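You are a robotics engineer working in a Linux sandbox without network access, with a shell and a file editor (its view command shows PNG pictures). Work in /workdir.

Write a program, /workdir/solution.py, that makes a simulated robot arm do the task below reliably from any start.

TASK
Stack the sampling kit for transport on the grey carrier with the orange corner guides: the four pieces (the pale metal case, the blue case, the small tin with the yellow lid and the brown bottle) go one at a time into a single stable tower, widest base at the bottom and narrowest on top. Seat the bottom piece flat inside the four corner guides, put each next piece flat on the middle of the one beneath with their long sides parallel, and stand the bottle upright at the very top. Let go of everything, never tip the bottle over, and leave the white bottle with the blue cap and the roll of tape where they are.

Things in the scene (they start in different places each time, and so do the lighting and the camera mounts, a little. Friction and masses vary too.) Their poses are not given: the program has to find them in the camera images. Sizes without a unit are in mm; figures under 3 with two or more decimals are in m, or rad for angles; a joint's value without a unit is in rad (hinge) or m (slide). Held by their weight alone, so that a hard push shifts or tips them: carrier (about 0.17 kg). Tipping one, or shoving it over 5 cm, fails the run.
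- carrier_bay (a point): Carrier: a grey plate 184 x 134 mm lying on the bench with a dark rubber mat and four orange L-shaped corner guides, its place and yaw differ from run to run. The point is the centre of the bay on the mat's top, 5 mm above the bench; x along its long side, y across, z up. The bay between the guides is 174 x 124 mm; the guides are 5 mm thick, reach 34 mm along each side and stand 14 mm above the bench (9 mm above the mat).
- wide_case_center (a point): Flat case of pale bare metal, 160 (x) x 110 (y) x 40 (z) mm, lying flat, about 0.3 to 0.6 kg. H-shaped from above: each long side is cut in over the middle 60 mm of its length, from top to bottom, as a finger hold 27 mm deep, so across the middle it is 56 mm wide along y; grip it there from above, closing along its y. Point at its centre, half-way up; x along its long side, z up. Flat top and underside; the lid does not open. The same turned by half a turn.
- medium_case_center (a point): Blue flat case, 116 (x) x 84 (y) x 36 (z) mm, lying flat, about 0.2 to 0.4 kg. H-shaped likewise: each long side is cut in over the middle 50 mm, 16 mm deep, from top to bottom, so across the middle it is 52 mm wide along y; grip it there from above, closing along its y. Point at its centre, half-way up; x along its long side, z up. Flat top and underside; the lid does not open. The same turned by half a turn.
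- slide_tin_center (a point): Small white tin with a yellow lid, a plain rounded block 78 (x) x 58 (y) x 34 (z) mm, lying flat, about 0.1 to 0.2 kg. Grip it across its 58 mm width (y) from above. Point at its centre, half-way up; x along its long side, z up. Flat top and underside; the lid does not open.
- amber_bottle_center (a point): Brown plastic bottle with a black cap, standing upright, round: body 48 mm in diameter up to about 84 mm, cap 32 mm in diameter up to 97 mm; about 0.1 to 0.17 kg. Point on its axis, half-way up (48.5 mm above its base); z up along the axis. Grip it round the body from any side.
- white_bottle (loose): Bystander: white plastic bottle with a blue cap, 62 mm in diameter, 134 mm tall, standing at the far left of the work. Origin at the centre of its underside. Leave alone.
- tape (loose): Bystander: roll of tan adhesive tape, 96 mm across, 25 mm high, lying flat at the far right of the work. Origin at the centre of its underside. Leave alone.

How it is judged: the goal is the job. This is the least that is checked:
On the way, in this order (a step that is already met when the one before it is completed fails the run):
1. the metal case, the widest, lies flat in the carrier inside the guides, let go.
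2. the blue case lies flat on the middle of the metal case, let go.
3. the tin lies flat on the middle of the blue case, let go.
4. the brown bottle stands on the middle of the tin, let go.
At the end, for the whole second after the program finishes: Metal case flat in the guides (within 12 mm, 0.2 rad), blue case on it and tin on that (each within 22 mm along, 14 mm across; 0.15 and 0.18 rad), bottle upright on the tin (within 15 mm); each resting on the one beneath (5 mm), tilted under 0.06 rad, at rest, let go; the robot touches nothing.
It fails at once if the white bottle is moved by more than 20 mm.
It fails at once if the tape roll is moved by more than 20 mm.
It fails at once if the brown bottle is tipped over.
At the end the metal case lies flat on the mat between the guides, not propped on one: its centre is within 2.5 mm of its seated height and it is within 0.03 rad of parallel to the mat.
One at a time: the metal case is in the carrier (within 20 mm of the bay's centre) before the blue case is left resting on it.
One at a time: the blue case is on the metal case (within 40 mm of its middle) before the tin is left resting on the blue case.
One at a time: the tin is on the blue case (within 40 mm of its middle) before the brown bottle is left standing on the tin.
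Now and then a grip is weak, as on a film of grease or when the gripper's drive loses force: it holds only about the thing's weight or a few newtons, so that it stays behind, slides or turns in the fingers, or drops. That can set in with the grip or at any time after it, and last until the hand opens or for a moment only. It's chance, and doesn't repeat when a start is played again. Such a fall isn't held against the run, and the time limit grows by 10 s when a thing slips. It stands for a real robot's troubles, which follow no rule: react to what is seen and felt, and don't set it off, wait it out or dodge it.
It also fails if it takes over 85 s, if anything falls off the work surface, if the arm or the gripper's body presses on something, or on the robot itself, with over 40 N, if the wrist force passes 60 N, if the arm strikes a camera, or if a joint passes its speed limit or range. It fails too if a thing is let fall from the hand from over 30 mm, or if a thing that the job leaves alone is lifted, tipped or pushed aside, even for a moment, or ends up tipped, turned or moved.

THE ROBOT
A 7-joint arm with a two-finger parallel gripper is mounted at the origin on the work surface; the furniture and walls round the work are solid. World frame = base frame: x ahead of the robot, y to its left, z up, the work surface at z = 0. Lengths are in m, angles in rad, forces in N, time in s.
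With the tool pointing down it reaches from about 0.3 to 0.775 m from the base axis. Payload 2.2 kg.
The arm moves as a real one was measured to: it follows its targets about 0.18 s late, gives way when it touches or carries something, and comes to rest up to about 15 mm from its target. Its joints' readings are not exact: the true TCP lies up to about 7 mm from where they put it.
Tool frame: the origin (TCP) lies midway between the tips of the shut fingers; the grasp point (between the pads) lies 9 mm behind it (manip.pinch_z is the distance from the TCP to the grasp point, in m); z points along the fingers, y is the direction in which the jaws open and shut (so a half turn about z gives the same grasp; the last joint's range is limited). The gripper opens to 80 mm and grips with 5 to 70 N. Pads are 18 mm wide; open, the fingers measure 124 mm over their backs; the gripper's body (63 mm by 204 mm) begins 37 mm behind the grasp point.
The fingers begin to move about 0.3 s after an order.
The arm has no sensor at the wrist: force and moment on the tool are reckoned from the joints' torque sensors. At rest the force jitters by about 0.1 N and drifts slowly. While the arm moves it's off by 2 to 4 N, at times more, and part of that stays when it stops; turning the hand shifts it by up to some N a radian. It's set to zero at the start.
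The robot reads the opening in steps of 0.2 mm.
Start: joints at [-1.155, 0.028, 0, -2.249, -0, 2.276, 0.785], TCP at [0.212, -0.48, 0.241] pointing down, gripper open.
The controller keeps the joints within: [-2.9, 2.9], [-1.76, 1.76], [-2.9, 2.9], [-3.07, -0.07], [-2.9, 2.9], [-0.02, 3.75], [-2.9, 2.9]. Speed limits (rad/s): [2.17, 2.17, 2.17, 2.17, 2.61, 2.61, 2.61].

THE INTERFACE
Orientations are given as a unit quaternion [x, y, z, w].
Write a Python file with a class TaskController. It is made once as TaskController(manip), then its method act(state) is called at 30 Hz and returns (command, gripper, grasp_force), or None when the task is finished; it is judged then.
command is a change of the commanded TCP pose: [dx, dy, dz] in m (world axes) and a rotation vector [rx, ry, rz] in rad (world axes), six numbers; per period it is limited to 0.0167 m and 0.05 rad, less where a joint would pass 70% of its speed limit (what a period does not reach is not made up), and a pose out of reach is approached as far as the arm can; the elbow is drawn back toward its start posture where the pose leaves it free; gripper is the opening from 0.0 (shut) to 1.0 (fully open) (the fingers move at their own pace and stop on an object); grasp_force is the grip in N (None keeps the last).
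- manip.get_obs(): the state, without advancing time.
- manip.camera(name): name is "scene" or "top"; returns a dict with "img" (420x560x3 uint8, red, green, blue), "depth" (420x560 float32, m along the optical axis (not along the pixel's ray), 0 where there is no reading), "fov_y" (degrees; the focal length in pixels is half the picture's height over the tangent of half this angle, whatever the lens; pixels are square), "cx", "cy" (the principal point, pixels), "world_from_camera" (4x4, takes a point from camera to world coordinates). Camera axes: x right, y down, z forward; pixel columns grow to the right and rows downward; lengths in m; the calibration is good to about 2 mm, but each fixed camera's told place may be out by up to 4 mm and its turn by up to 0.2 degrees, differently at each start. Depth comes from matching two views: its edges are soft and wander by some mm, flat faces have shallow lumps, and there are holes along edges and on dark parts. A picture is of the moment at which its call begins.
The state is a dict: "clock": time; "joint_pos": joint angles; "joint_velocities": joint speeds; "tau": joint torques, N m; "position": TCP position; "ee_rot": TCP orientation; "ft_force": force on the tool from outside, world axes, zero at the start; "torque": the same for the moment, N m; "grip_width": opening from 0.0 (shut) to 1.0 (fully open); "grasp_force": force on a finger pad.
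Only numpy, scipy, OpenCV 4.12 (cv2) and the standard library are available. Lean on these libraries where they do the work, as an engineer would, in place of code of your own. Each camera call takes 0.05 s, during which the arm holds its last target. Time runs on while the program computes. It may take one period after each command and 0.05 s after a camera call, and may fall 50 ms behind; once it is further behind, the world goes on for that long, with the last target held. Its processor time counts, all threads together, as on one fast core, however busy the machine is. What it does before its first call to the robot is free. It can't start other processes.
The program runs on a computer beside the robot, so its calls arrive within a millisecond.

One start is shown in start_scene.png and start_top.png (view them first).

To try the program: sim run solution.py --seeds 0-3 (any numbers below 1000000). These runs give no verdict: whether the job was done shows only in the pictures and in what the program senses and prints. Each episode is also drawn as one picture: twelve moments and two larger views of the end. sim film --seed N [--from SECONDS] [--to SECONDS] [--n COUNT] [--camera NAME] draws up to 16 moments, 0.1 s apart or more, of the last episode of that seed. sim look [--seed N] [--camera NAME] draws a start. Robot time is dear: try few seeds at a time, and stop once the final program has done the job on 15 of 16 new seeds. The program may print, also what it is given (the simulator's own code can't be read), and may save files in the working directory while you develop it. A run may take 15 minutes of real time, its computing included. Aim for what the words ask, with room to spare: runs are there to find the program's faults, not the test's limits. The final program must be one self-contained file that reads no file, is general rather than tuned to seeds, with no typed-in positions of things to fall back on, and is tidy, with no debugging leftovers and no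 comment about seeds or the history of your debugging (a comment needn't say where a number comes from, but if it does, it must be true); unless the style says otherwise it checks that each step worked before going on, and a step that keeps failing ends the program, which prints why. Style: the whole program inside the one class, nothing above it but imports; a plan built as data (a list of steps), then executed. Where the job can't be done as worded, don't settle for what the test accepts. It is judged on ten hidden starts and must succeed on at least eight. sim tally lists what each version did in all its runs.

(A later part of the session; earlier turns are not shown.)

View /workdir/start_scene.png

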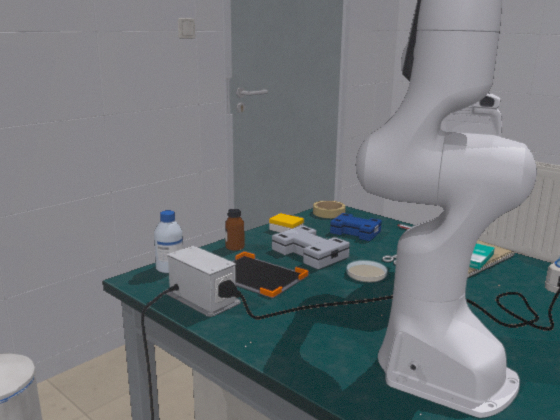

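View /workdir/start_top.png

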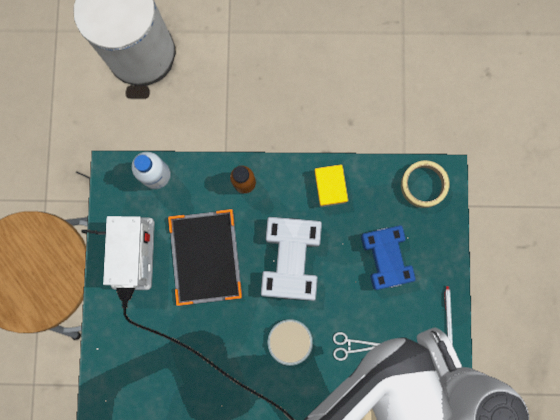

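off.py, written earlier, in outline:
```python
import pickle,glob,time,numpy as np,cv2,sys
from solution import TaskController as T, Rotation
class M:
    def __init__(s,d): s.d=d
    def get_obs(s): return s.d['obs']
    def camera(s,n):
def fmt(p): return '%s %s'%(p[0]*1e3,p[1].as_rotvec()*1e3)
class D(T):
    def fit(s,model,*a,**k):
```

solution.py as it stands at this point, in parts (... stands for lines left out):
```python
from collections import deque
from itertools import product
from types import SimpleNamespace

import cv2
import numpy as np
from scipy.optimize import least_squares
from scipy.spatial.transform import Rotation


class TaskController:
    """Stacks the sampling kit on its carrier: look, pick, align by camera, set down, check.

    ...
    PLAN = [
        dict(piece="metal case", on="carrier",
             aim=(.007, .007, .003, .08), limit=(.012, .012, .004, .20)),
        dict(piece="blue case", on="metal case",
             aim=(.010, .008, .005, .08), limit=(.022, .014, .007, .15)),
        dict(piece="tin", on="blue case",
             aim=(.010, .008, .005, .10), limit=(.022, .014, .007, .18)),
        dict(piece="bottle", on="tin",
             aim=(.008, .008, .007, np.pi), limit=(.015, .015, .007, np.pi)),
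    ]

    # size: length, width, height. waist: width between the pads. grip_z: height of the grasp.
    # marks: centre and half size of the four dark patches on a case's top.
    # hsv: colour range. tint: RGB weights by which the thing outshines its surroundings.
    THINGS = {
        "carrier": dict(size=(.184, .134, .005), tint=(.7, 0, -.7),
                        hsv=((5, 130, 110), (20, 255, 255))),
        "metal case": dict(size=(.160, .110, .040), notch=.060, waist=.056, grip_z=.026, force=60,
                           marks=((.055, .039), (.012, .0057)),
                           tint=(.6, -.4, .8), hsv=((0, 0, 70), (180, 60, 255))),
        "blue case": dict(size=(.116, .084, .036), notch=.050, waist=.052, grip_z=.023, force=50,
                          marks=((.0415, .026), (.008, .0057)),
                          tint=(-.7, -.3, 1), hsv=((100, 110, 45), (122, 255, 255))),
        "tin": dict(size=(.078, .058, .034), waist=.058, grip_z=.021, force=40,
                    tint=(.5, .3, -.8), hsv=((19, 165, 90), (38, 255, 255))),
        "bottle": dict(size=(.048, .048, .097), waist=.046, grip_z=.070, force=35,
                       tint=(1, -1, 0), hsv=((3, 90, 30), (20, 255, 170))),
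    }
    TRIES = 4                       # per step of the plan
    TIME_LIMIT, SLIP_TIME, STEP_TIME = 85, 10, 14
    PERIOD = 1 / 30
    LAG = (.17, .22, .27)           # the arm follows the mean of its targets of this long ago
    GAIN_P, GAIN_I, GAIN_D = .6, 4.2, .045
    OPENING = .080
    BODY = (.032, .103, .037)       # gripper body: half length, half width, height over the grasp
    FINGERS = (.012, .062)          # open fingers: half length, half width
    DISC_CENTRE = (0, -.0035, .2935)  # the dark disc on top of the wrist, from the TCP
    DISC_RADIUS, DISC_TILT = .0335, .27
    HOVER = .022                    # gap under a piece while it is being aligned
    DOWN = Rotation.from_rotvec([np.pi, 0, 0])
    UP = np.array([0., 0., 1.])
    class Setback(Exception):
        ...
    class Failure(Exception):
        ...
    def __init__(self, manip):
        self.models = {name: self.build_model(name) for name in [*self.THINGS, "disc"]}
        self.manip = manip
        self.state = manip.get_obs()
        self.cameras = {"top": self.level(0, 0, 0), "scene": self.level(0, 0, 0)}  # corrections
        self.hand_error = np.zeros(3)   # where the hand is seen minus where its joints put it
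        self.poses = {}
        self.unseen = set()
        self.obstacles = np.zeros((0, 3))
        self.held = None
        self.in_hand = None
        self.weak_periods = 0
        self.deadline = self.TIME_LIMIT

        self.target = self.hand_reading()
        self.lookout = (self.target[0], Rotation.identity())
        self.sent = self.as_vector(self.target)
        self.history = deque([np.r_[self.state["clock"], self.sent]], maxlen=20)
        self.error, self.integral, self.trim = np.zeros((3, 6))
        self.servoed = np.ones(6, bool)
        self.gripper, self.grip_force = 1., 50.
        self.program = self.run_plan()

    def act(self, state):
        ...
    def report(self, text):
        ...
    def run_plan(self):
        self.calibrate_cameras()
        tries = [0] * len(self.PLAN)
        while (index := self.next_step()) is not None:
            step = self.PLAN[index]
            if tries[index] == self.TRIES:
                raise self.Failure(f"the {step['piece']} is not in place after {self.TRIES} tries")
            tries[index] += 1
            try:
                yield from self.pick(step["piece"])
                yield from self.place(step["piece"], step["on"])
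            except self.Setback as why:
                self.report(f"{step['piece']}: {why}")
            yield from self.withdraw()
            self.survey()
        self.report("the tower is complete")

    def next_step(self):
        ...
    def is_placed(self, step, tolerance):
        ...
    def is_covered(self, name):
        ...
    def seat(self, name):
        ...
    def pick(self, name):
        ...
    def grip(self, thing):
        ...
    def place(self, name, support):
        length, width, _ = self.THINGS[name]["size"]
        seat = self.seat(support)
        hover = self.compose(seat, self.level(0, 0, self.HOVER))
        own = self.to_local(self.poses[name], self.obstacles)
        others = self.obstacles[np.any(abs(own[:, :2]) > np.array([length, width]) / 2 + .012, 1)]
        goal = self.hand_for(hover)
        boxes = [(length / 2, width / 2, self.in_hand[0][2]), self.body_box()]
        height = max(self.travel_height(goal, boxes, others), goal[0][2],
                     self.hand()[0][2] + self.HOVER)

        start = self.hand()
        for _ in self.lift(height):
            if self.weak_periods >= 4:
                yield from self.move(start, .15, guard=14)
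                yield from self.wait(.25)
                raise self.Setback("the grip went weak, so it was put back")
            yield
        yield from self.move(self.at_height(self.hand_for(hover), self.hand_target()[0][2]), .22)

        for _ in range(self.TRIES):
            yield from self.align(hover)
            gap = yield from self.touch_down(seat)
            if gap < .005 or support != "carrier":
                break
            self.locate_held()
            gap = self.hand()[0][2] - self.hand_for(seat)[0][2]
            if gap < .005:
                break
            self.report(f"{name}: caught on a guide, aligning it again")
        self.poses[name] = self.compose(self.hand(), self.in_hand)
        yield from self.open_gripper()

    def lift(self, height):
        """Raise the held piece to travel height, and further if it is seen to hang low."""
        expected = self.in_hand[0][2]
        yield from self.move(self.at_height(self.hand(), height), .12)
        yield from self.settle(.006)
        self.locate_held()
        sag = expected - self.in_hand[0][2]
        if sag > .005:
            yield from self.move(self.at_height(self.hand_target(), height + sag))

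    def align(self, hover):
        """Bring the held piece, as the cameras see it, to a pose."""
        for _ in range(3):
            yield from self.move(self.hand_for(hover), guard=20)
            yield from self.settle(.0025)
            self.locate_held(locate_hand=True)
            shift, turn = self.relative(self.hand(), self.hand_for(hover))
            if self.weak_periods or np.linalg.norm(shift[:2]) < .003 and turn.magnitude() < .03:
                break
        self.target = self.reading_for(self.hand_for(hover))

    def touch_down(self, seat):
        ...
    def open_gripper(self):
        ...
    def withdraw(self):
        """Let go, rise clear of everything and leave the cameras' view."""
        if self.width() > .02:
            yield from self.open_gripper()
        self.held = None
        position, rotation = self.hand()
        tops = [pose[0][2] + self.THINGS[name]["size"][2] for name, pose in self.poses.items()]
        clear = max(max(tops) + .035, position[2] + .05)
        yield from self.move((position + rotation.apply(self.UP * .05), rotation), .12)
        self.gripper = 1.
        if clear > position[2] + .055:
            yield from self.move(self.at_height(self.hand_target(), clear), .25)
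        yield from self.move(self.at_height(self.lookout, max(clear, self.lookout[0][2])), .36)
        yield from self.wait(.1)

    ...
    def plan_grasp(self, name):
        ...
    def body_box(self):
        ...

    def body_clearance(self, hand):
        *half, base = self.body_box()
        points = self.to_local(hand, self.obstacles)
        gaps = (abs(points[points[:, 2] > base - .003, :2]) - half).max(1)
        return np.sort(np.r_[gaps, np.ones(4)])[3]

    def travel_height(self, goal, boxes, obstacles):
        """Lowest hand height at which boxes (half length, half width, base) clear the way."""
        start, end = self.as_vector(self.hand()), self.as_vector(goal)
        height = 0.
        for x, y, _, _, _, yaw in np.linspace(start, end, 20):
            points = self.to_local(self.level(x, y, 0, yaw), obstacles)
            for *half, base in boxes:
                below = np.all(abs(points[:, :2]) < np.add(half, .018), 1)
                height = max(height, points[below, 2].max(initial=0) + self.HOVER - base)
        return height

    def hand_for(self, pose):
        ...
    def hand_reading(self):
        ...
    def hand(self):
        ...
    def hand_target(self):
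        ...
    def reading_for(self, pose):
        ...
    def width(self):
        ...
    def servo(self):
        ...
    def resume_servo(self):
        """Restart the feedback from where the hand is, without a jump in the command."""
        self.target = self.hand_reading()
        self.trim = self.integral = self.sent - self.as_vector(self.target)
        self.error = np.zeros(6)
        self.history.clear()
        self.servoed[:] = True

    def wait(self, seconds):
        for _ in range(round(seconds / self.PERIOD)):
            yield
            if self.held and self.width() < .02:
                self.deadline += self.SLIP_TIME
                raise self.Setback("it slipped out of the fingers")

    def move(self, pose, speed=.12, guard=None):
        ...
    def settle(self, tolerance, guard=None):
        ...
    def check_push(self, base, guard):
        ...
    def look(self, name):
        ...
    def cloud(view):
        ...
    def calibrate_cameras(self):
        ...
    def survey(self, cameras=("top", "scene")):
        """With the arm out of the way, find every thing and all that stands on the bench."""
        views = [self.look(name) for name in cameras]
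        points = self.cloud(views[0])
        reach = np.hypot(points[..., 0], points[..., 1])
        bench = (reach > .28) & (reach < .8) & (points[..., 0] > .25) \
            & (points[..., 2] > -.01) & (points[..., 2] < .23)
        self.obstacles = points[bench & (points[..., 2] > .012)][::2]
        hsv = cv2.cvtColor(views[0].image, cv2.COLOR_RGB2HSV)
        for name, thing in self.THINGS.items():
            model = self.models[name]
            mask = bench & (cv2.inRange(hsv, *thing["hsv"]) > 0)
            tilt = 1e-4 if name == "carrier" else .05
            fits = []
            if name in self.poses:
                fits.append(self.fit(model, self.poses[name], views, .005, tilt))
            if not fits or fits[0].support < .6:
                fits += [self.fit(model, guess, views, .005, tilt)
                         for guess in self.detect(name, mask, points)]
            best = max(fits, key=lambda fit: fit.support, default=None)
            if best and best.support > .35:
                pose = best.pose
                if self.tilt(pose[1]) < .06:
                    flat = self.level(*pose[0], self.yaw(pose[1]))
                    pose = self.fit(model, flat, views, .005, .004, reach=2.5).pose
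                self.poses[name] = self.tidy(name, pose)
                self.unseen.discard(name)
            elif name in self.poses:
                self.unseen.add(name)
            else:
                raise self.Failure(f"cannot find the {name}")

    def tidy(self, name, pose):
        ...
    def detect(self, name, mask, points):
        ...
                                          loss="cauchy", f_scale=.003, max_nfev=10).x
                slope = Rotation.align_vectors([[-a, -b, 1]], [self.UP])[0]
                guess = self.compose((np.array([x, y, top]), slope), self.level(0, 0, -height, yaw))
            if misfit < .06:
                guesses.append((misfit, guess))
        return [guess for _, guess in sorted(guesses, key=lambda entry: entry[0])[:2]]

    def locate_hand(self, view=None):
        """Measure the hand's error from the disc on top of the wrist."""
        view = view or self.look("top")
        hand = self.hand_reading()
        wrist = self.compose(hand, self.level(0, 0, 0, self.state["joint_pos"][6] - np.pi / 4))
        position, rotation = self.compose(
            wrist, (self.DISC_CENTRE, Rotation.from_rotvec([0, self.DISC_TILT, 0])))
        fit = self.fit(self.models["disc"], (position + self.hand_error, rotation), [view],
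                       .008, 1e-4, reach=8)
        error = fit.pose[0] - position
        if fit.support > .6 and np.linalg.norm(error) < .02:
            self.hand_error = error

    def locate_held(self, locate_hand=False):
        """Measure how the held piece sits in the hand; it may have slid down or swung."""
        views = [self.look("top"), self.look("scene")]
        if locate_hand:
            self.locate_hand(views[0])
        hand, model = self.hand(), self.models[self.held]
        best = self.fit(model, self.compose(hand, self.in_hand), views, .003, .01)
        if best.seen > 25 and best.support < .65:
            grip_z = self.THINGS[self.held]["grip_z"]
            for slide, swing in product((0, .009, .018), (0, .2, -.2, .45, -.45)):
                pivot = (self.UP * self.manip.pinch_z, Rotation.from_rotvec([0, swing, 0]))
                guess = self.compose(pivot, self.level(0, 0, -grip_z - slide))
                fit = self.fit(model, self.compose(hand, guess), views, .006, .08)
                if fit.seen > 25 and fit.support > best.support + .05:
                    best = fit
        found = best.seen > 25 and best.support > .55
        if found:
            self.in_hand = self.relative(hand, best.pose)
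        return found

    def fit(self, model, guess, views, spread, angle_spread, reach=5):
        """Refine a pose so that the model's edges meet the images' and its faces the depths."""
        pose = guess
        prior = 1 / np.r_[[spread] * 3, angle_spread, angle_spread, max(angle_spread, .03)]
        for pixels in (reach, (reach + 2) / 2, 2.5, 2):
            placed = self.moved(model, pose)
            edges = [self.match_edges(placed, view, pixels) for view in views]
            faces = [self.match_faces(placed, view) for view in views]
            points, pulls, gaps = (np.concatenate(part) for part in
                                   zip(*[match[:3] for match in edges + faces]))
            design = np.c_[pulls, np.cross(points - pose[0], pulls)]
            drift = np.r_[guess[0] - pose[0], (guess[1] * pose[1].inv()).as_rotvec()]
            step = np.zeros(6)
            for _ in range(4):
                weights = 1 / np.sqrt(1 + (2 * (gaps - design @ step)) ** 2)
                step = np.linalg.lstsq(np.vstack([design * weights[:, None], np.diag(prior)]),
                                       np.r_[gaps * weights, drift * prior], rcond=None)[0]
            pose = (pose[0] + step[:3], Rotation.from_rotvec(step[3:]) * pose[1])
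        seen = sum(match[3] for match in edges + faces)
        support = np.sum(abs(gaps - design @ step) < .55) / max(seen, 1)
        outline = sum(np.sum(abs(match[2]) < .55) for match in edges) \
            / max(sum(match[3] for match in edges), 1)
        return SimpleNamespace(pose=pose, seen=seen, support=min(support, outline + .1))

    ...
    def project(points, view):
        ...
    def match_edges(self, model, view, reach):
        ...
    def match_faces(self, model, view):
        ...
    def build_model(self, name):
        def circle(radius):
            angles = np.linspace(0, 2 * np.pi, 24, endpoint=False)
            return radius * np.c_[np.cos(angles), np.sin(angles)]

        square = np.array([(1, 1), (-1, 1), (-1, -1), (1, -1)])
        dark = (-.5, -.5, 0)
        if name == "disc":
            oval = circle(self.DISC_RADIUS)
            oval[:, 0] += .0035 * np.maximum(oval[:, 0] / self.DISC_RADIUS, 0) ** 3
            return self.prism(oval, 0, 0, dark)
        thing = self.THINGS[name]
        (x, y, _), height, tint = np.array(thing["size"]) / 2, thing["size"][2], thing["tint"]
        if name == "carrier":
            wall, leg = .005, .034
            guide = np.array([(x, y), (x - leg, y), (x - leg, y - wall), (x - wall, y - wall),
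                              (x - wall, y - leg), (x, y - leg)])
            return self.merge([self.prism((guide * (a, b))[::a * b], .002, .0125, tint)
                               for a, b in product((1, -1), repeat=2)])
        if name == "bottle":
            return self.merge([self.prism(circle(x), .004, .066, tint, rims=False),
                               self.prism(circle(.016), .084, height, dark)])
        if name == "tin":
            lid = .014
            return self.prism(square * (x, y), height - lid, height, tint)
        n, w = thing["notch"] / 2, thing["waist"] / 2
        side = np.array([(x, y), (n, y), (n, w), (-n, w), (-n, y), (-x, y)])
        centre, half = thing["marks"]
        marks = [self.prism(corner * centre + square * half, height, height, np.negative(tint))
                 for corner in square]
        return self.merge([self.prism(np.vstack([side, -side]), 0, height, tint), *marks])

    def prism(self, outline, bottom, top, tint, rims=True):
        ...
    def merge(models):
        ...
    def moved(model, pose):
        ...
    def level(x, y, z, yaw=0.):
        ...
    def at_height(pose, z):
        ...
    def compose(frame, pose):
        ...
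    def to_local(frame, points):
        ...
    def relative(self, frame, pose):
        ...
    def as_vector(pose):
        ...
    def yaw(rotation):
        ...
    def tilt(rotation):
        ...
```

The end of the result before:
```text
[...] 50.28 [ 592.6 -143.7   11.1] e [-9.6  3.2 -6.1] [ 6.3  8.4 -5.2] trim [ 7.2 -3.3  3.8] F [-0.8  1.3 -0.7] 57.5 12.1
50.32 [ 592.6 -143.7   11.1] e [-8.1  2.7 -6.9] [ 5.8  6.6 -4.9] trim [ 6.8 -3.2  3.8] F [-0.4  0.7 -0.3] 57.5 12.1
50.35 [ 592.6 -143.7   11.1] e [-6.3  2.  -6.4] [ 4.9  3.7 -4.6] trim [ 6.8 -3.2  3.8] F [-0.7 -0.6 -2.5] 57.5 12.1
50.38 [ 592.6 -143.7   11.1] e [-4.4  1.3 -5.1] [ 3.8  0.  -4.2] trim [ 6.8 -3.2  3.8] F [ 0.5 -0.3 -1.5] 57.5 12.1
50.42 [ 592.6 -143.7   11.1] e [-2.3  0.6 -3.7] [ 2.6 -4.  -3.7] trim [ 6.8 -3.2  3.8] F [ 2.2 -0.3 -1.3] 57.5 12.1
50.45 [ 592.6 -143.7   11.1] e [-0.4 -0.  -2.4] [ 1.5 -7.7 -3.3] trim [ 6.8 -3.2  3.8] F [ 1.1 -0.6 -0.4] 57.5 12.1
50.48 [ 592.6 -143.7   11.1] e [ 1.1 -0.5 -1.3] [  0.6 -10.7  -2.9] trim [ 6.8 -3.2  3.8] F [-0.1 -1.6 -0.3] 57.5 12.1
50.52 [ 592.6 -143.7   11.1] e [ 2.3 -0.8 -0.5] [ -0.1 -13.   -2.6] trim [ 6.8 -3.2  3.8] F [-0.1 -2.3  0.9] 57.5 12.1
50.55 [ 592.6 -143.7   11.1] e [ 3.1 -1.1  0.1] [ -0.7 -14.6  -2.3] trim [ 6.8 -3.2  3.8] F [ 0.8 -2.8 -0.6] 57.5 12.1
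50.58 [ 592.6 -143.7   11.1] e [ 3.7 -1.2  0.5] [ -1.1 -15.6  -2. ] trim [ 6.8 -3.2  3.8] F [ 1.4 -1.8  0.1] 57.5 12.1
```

```bash
cd /workdir; python3 -c "
import cv2,numpy as np
cv2.imwrite('a.png',np.vstack([cv2.imread('pics/film_28_%d.png'%i)[675:] for i in (20,25,24)]))"
```

View /workdir/a.png

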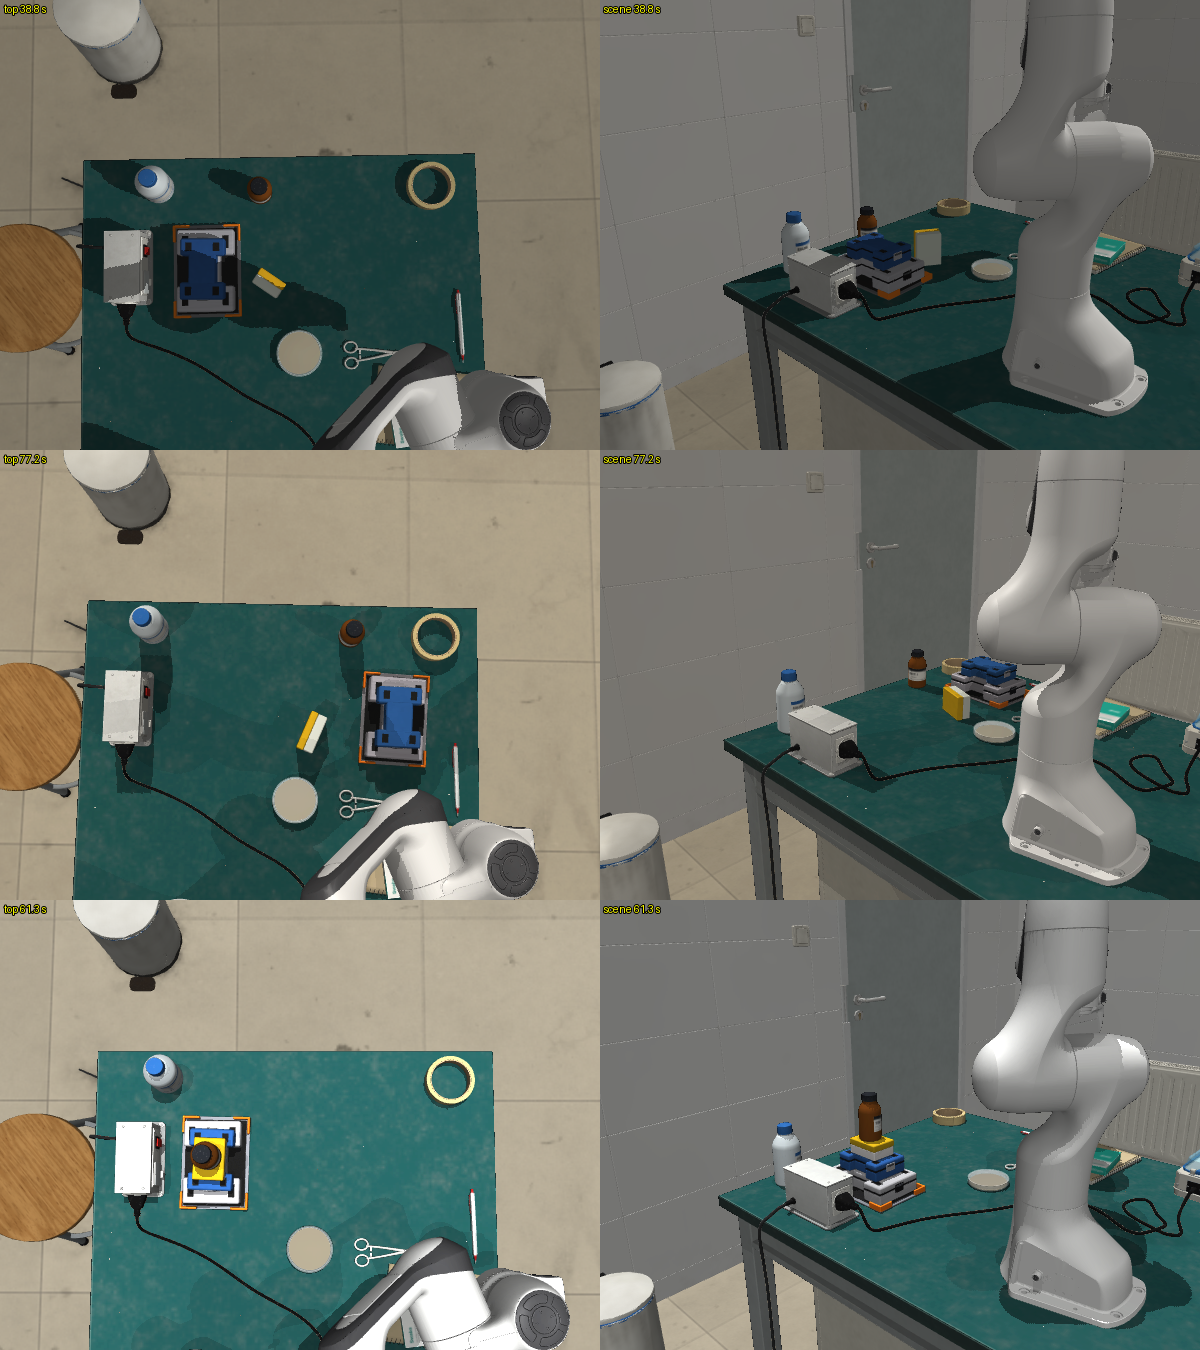

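```bash
cd /workdir; python3 - <<'E'
import pickle,numpy as np
for k in(1708,1711,1740):
    log,_=pickle.load(open('exp/d_%d.log'%k,'rb'));F=np.array([np.linalg.norm(l[0]['ft_force']) for l in log]);i=F.argmax();print(k,log[i][0]['clock'],log[i][0]['ft_force'],log[i][0]['position'])
E
cat > p4.py <<'E'
s=open('solution.py').read()
def rep(a,b):
    global s
    assert s.count(a)==1,(s.count(a),a)
    s=s.replace(a,b)
rep('''                yield from self.pick(step["piece"])
                yield from self.place(step["piece"], step["on"])
''','''                yield from self.pick(step["piece"], step["on"])
                yield from self.place(step["piece"], step["on"])
''')
a=s.index('    def pick(');b=s.index('    def align(')
s=s[:a]+'''    def pick(self, name, support):
        grasp = self.plan_grasp(name)
        yield from self.approach(name, grasp)
        for _ in range(self.TRIES):
            yield from self.move(grasp, .05, guard=14)
            yield from self.settle(.003, guard=14)
            yield from self.grip(name)
            for _ in self.lift(self.carry_height(name, support)):
                if self.weak_periods >= 4:
                    break
                yield
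            else:
                return
            self.report(f"{name}: the grip went weak, putting it back")
            rise = self.hand()[0][2] - grasp[0][2]
            yield from self.move(self.at_height(grasp, grasp[0][2] + .004), .09, guard=14)
            yield from self.settle(.005, guard=14)
            if rise > .01:
                raise self.Setback("it may have shifted")
            yield from self.open_gripper()
        raise self.Setback("the grip keeps going weak")

    def approach(self, name, grasp):
        """Bring the open fingers to just above a piece."""
        thing = self.THINGS[name]
        depth = thing["size"][2] - thing["grip_z"] + self.manip.pinch_z
        above = self.compose(grasp, self.level(0, 0, depth + .018))
        height = self.travel_height(above, [(*self.FINGERS, 0), self.body_box()], self.obstacles)
        height = max(height, above[0][2] + .02, self.hand()[0][2] - .1)
        yield from self.move(self.at_height(above, height), .34)
        yield from self.wait(.35)
        self.locate_hand(self.look("top"))
        yield from self.move(above, .16, guard=20)
        yield from self.settle(.003, guard=14)

    def grip(self, name):
        thing = self.THINGS[name]
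        self.servoed[:] = False
        self.gripper, self.grip_force = 0., thing["force"]
        widths = [self.width()]
        while len(widths) < 45 and (widths[-1] > widths[0] - .006 or np.ptp(widths[-4:]) > 5e-4):
            yield
            widths.append(self.width())
        if abs(self.width() - thing["waist"]) > .005:
            raise self.Setback(f"the fingers closed to {self.width() * 1e3:.0f} mm")
        self.held = name
        # Closing centres the piece between the pads and squares it to them.
        shift = self.to_local(self.hand(), self.poses[name][0])
        self.in_hand = (shift * [1, 0, 1], Rotation.identity())

    def lift(self, height):
        """Raise the held piece to travel height, and further if it is seen to hang low."""
        expected = self.in_hand[0][2]
        yield from self.move(self.at_height(self.hand(), height), .12)
        yield from self.settle(.006)
        self.locate_held()
        sag = expected - self.in_hand[0][2]
        if sag > .005:
            yield from self.move(self.at_height(self.hand_target(), height + sag))

    def place(self, name, support):
        seat = self.seat(support)
        hover = self.compose(seat, self.level(0, 0, self.HOVER))
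        yield from self.move(self.at_height(self.hand_for(hover), self.hand_target()[0][2]), .22)
        for _ in range(self.TRIES):
            yield from self.align(hover)
            gap = yield from self.touch_down(seat)
            if gap < .005 or support != "carrier":
                break
            self.locate_held()
            if self.hand()[0][2] - self.hand_for(seat)[0][2] < .005:
                break
            self.report(f"{name}: caught on a guide, aligning it again")
        self.poses[name] = self.compose(self.hand(), self.in_hand)
        yield from self.open_gripper()

'''+s[b:]
rep('''    def travel_height(self''','''    def carry_height(self, name, support):
        """Hand height at which the held piece and the gripper clear the way to the support."""
        half = np.array(self.THINGS[name]["size"][:2]) / 2
        own = np.all(abs(self.to_local(self.poses[name], self.obstacles)[:, :2]) < half + .012, 1)
        goal = self.hand_for(self.seat(support))
        boxes = [(*half, self.in_hand[0][2]), self.body_box()]
        return max(self.travel_height(goal, boxes, self.obstacles[~own]),
                   goal[0][2] + self.HOVER, self.hand()[0][2] + self.HOVER)

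    def travel_height(self''')
rep('''            if self.held and self.width() < .02:
''','''            if self.held and self.width() < self.THINGS[self.held]["narrowest"] - .006:
''')
rep('''        if self.width() > .02:
            yield from self.open_gripper()
        self.held = None
''','''        if self.gripper < 1:
            self.hold_still()
            yield from self.open_gripper()
''')
rep('''        self.gripper = 1.
        if clear''','''        if clear''')
rep('''            self.target = self.hand_reading()
            self.servoed[:] = False
            raise self.Setback("the hand met something on the way down")
''','''            self.hold_still()
            raise self.Setback("the hand met something on the way down")

    def hold_still(self):
        self.target = self.hand_reading()
        self.servoed[:] = False
''')
a=s.index('    # size: length');b=s.index('    TRIES =')
s=s[:a]+'''    # size: length, width, height. grip_z: height of the grasp. force: grip force.
    # waist: width between the pads. narrowest: least width at which it can still hang in them.
    # notch: length of a case's finger hold. marks: centre and half size of its dark patches.
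    # hsv: colour range. tint: RGB weights by which the thing outshines its surroundings.
    THINGS = {
        "carrier": dict(
            size=(.184, .134, .005),
            hsv=((5, 130, 110), (20, 255, 255)), tint=(.7, 0, -.7)),
        "metal case": dict(
            size=(.160, .110, .040), grip_z=.026, force=60, waist=.056, narrowest=.056,
            notch=.060, marks=((.055, .039), (.012, .0057)),
            hsv=((0, 0, 70), (180, 60, 255)), tint=(.6, -.4, .8)),
        "blue case": dict(
            size=(.116, .084, .036), grip_z=.023, force=50, waist=.052, narrowest=.052,
            notch=.050, marks=((.0415, .026), (.008, .0057)),
            hsv=((100, 110, 45), (122, 255, 255)), tint=(-.7, -.3, 1)),
        "tin": dict(
            size=(.078, .058, .034), grip_z=.021, force=40, waist=.058, narrowest=.058,
            hsv=((19, 165, 90), (38, 255, 255)), tint=(.5, .3, -.8)),
        "bottle": dict(
            size=(.048, .048, .097), grip_z=.070, force=35, waist=.046, narrowest=.032,
            hsv=((3, 90, 30), (20, 255, 170)), tint=(1, -1, 0)),
    }

'''+s[b:]
rep('''    def locate_hand(self, view=None):''','''    def locate_hand(self, view):''')
rep('''        view = view or self.look("top")
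''','')
rep('''    def locate_held(self, locate_hand=False):''','''    def locate_held(self):''')
rep('''        if locate_hand:
            self.locate_hand(views[0])
''','''        self.locate_hand(views[0])
''')
rep('self.locate_held(locate_hand=True)','self.locate_held()')
rep('''        found = best.seen > 25 and best.support > .55
        if found:
            self.in_hand = self.relative(hand, best.pose)
        return found
''','''        if best.seen > 25 and best.support > .55:
            self.in_hand = self.relative(hand, best.pose)
''')
rep('views, .003, .01)','views, .003, (.002, .01))')
rep('views, .006, .08)','views, .006, (.002, .08))')
rep('best.support < .65','best.support < .6')
rep('best.support + .05','best.support + .08')
rep('best.support > .35','best.support > .52')
rep('''        """Refine a pose so that the model's edges meet the images' and its faces the depths."""
        pose = guess
        prior = 1 / np.r_[[spread] * 3, angle_spread, angle_spread, max(angle_spread, .03)]
''','''        """Refine a pose so that the model's edges meet the images' and its faces the depths.

        The spreads say how far off the guess may be, in place and in (roll, pitch). The result
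        holds the pose, the number of samples in sight and the share of them that agree with it.
        """
        pose = guess
        prior = block_diag(np.eye(3) / spread, guess[1].as_matrix().T
                           / np.r_[np.broadcast_to(tilt_spread, 2), .03][:, None])
''')
rep('spread, angle_spread, reach','spread, tilt_spread, reach')
rep('from scipy.optimize','from scipy.linalg import block_diag\nfrom scipy.optimize')
rep('np.diag(prior)]','prior]')
rep('drift * prior]','prior @ drift]')
rep('(2 * (gaps - design @ step))','(4 / pixels * (gaps - design @ step))')
rep('''np.vstack([side, -side]), 0, height, tint)''','''np.vstack([side, -side]), .0015, height, tint)''')
open('solution.py','w').write(s)
E
python3 p4.py
cat > off3.py <<'E'
from off import *
for f in sorted(glob.glob('exp/d_*.shots')):
    sh=pickle.load(open(f,'rb'));log,ev=pickle.load(open(f[:-5]+'log','rb'))
    sh=[(a,n,dict(c,depth=(c['depth']/1e4).astype('float32'))) for a,n,c in sh]
    if sh[0][0]['clock']>0 or sh[2][1]!='scene': continue
    m=M(dict(obs=sh[0][0],top=sh[0][2],scene=sh[2][2]));c=D(m);c.verbose=False;c.calibrate_cameras();print(f)
    held={l[0]['clock']:l[3] for l in log}
    for i,(st,n,cam) in enumerate(sh[3:-1],3):
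        if n!='top':continue
        m.d=dict(top=cam,scene=sh[i+1][2]);c.state=st;h=held.get(st['clock'])
        fs=[];c.fit=lambda *a,**k:(fs.append(T.fit(c,*a,**k)),fs[-1])[1]
        if sh[i+1][1]=='top': c.hand_error=np.array([0,0,0.]);c.locate_hand(c.look('top'));print('  hand %.2f'%fs[0].support,c.hand_error*1e3)
        elif h:
            c.held=h;c.in_hand=c.level(0,0,.0088-c.THINGS[h]['grip_z']);c.locate_held();print('  ',h,fmt(c.in_hand),['%d:%.2f'%(x.seen,x.support) for x in fs[:3]])
E
python3 off3.py; python3 off.py | grep -E "both-top|fit \[\]" | head -30
```

```text
1708 33.9 [-25.99312696  15.11222238  60.93106009] [ 0.57747392 -0.29162876  0.03670011]
1711 7.5333 [-27.87634481  -1.22794869  79.6511984 ] [ 0.43083383 -0.04365258  0.05237736]
1740 6.8 [-9.42036534 -2.78492215 23.85774784] [ 0.4202577  -0.04693151  0.05274264]
exp/d_1449.shots
  hand 0.99 [-1.8  4.   1.2]
  hand 0.99 [-2.3  4.   0.3]
   metal case [ -0.8  -0.4 -18. ] [ 0.1  1.2 -0.4] ['69:1.00', '298:0.85']
   metal case [ -1.5  -1.  -16.6] [0.2 5.6 0.2] ['69:1.00', '313:0.91']
  hand 0.88 [-1.8  4.1 -0. ]
   blue case [ -0.9   0.7 -11. ] [ 0.   1.1 -1.2] ['69:0.96', '116:0.73']
   blue case [ -1.5  -0.6 -16.5] [ 0.2  4.1 -5.8] ['68:0.97', '215:0.80']
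   blue case [ -1.7   0.  -16.2] [ 0.1  3.9 -3.3] ['69:0.99', '204:0.81']
  hand 0.90 [-2.6  3.8  0. ]
   tin [  1.2   0.2 -11.4] [ 0.1  0.5 -1.9] ['69:0.88', '45:0.91']
   tin [ 1.1 -0.  -9.9] [0.1 1.5 0.7] ['69:0.97', '53:0.94']
  hand 0.88 [-2.8  3.4 -0.2]
   bottle [  1.7   2.  -59.8] [-0.   1.7 -0.5] ['69:0.97', '62:0.82']
   bottle [  2.1   1.2 -60.3] [-0.   1.4  0.1] ['68:0.93', '54:0.81']
exp/d_1708.shots
  hand 0.88 [2.1 4.6 0.8]
   metal case [ -1.7  -0.  -16.7] [ 0.2 -1.7 -8.2] ['69:0.99', '307:0.89']
   metal case [ -1.4   1.  -15.9] [ 0.  -0.1 -4.1] ['69:1.00', '254:0.86']
   metal case [ -1.5   1.  -15.6] [-0.  -2.  -8.8] ['69:1.00', '246:0.86']
  hand 0.97 [2.9 5.4 0.7]
   blue case [  0.1   2.6 -13. ] [ 0.2 -2.5 -3.8] ['68:0.99', '203:0.81']
   blue case [ -1.6   1.1 -12.5] [ 0.  -0.9 -8. ] ['69:1.00', '86:0.86']
  hand 0.94 [2.1 6.  0.5]
  hand 0.97 [1.8 6.2 0.7]
   tin [  0.6   1.5 -14.1] [ 0.1  2.7 -0.2] ['69:0.99', '66:0.89']
   tin [  0.    0.  -12.2] [0. 0. 0.] ['69:1.00', '1:0.00']
  hand 0.93 [1.4 5.4 1. ]
   bottle [  1.4   1.5 -61.8] [-0.   0.   0.1] ['69:0.96', '55:0.84']
   bottle [  0.    0.  -61.2] [0. 0. 0.] ['69:0.97', '16:0.88']
   bottle [  0.    0.  -61.2] [0. 0. 0.] ['69:0.99', '14:0.93']
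exp/d_1709.shots
  hand 0.96 [ 1.2 -0.1  1.1]
   metal case [  0.5   1.8 -16.3] [-0.1 -0.3  7.8] ['69:0.99', '251:0.80']
   metal case [ -1.2  -1.8 -16.3] [-0.1  5.3 11.3] ['69:1.00', '310:0.94']
   metal case [ -1.   -1.7 -17. ] [ 0.   4.7 12.7] ['69:1.00', '300:0.91']
  hand 1.00 [ 0.4 -0.7  1.5]
   blue case [ -0.3  -1.1 -12.9] [ 0.2 -0.2  3.5] ['68:1.00', '187:0.88']
   blue case [ -1.3  -0.5 -12.2] [ 0.1  0.  -0.4] ['69:1.00', '200:0.89']
   blue case [ -1.   -0.7 -12. ] [ 0.2 -0.2 12.6] ['69:0.97', '204:0.89']
  hand 0.93 [-0.1  0.2 -0.1]
   tin [  1.3   0.6 -11.1] [ 0.   1.1 -0.2] ['69:0.99', '44:0.93']
exp/d_1710.shots
  hand 0.94 [-1.   0.1 -0.3]
   metal case [ -1.    0.6 -15.9] [ 0.4 -2.1  0.1] ['69:0.99', '348:0.86']
  hand 1.00 [ 0.4  1.3 -0.1]
   metal case [ -1.2   0.3 -16.1] [ 0.1 -5.2 -3.3] ['69:0.97', '358:0.81']
   metal case [ -0.1   2.2 -17.1] [ 0.1 -5.2  5.5] ['69:0.99', '330:0.81']
  hand 0.99 [-0.4  0.9 -0.4]
   blue case [ -1.5  -0.1 -12.3] [ 0.1 -0.8 -9.1] ['69:1.00', '183:0.69']
   blue case [ -0.5   0.9 -13.2] [-0.  -1.3  2.3] ['69:0.99', '122:0.85']
  hand 0.94 [-1.9  0.6 -0.5]
  hand 0.93 [-2.   0.3  0.4]
  hand 0.90 [-1.7  0.5 -0.3]
   tin [  0.9   1.8 -13.1] [0.1 1.6 0.2] ['69:0.96', '57:0.88']
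   tin [  0.    0.  -12.2] [0. 0. 0.] ['69:0.99', '3:1.00']
   tin [  0.    0.  -12.2] [0. 0. 0.] ['69:0.99', '4:1.00']
  hand 0.94 [-1.6  1.7 -0.5]
   bottle [  1.8   2.9 -61.9] [-0.   0.6  0.1] ['69:0.96', '57:0.74']
   bottle [  0.    0.  -61.2] [0. 0. 0.] ['69:0.97', '0:0.00']
exp/d_1711.shots
  hand 1.00 [ 0.9  1.  -0.1]
   metal case [ -1.2   0.5 -17.1] [ 0.3 -2.7  4.9] ['69:1.00', '288:0.91']
  hand 1.00 [-0.3 -0.8  0.1]
   metal case [ -0.7   1.1 -16.9] [  0.1  -3.6 -10.5] ['69:1.00', '314:0.95']
   metal case [ -2.4   1.2 -17.9] [  0.1  -0.9 -10.3] ['69:0.99', '279:0.92']
  hand 1.00 [ 0.9  2.6 -0.2]
   blue case [ -1.2   0.3 -13.7] [-0.   1.  -1.2] ['69:0.99', '90:0.91']
   blue case [ -2.8   1.  -12.9] [ 0.1 -1.  -4.6] ['69:0.99', '195:0.92']
   blue case [ -2.7   0.6 -14. ] [  0.1   0.3 -10.2] ['69:1.00', '189:0.94']
  hand 0.91 [-0.1  1.2 -1.5]
   tin [  1.    1.3 -13.6] [ 0.   0.6 -2.3] ['68:0.99', '48:0.81']
   tin [  0.1   1.6 -13.5] [0.1 0.8 3.5] ['69:1.00', '61:0.95']
  hand 0.93 [-0.4  0.2 -1.4]
   bottle [  1.2   2.9 -62.2] [-0.1  1.7 -1.7] ['69:0.96', '61:0.85']
   bottle [ -0.    2.4 -63. ] [-0.1  1.4 -0.8] ['69:0.99', '59:0.86']
exp/d_1740.shots
  hand 1.00 [-2.9  8.   0.8]
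   metal case [  4.7   0.2 -17.8] [  0.1  -0.6 -16.6] ['69:1.00', '312:0.88']
  hand 0.93 [-3.7  6.3  1.8]
   metal case [  0.9   0.9 -17.5] [ 0.1 -1.6 -3.7] ['69:1.00', '327:0.86']
   metal case [ -0.    0.2 -17.4] [ 0.   1.4 -3.2] ['69:0.99', '299:0.81']
  hand 0.93 [-0.8  8.3 -0.7]
   blue case [ -0.7   0.7 -13.3] [-0.1  2.7 -1.2] ['69:1.00', '129:0.72']
   blue case [ -1.5   0.6 -13.9] [ 0.1 -1.7 -4.1] ['69:0.99', '199:0.71']
   blue case [ -0.9   1.3 -13.5] [ 0.  -0.4 -3.6] ['69:0.96', '198:0.74']
  hand 0.94 [-2.6  8.7 -0.2]
   tin [  1.4   1.8 -13.6] [0.1 2.5 0.2] ['69:0.99', '55:0.93']
   tin [  1.4   1.2 -12.6] [0.1 1.5 1. ] ['69:1.00', '52:0.92']
  hand 0.91 [-3.5  7.5  0.3]
   bottle [  1.6   2.1 -61.8] [-0.1  1.7 -0.7] ['69:0.94', '53:0.79']
   bottle [  1.    1.6 -61.7] [-0.1  2.4 -0.4] ['68:0.91', '58:0.83']
exp/d_1759.shots
  hand 1.00 [-2.1  2.2 -0.3]
   metal case [ -1.1   0.6 -16.1] [ 0.2 -3.3 -6.5] ['69:1.00', '340:0.90']
   metal case [  0.4  -0.6 -16.8] [-0.  -5.1  5.6] ['69:0.97', '323:0.83']
   metal case [ -0.5  -0.1 -16.4] [ 0.  -4.1  1.9] ['69:0.97', '306:0.87']
  hand 0.97 [-2.6  1.   0.2]
  hand 0.99 [-2.6  1.  -0.5]
  hand 0.91 [-2.6  1.1 -0.6]
   blue case [ -0.6   1.7 -12.1] [ 0.1 -2.9 -2. ] ['69:1.00', '206:0.80']
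   blue case [ -0.3   0.  -12.2] [ 0.  -2.4 -3. ] ['69:0.99', '133:0.84']
   blue case [ -0.6   0.5 -12.4] [ 0.  -2.  -4.4] ['68:1.00', '120:0.84']
  hand 1.00 [-3.8  2.3 -0.3]
   tin [  1.5   0.6 -12.7] [ 0.1  1.4 -1.5] ['69:1.00', '51:0.80']
  hand 1.00 [-1.9  1.5 -0.1]
  hand 0.99 [-1.4  1.8  0.4]
  hand 0.97 [-1.5  1.7 -0. ]
    fit [] [ 434.2 -228.4   -4.7] [0.3 2.3 0.7] 879 0.92
    fit [] [ 434.1 -228.3   -4.7] [0.2 2.4 0.6] 878 0.92
    fit [] [ 434.1 -228.3   -4.6] [0.4 2.3 0.9] 878 0.92
    fit [] [ 434.1 -228.3   -4.6] [0.4 2.4 0.9] 879 0.92
    fit [] [ 434.1 -228.3   -4.6] [0.3 2.4 0.9] 879 0.92
   both-top carrier [-0.  -0.   0.4] [-0.7 -1.5 -0.3]
   both-top metal case [-0.1 -0.1 -0.1] [1.  0.2 0.6]
   both-top blue case [0.1 0.  0. ] [0.6 0.7 3.7]
   both-top tin [ 0.1  0.2 -0.8] [ 0.3  0.5 -1.1]
   both-top bottle [ 0.7 -0.4 -1.2] [ 0.1 -0.2 -0. ]
    fit [] [430.9 -42.9  -7. ] [3.4 1.3 1. ] 896 0.87
    fit [] [431. -43.  -7.] [3.4 1.3 1. ] 895 0.87
    fit [] [431.  -42.9  -7. ] [3.5 1.2 1.1] 893 0.87
    fit [] [431.  -42.9  -7. ] [3.5 1.3 1. ] 895 0.87
    fit [] [430.9 -42.9  -6.9] [3.6 1.3 1. ] 896 0.87
   both-top carrier [-0.1 -0.2  1. ] [-0.9 -1.8 -0.8]
   both-top metal case [-0.1 -0.1 -0.2] [ 1.1  0.5 -1.7]
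   both-top blue case [-0.2 -0.2 -0.4] [ 0.6  0.3 -4.2]
   both-top tin [-0.1  0.   0.2] [ 0.4  0.4 -1.7]
   both-top bottle [ 1.8  0.8 -4.4] [ 0.4 -0.4  0. ]
    fit [] [ 430.  -405.2   -6. ] [-2.9  2.9  0. ] 879 0.90
    fit [] [ 429.9 -405.2   -6. ] [-2.9  2.9 -0.2] 880 0.90
    fit [] [ 430.  -405.2   -6. ] [-2.9  2.9  0.1] 879 0.90
    fit [] [ 430.1 -405.3   -6.1] [-2.7  2.7  0.2] 879 0.90
    fit [] [ 430.2 -405.3   -6.1] [-2.9  2.9  0.1] 878 0.89
   both-top carrier [-0.2  0.2  2.5] [-0.1 -0.2 -0.3]
   both-top metal case [-0.2 -0.1 -0.2] [0.9 0.6 0.4]
   both-top blue case [0.1 0.2 0. ] [0.6 1.1 0. ]
   both-top tin [-0.  -0.1 -1. ] [0.4 0.2 3.1]
   both-top bottle [ 1.3  0.4 -1.2] [-0.2 -0.3  0. ]
```

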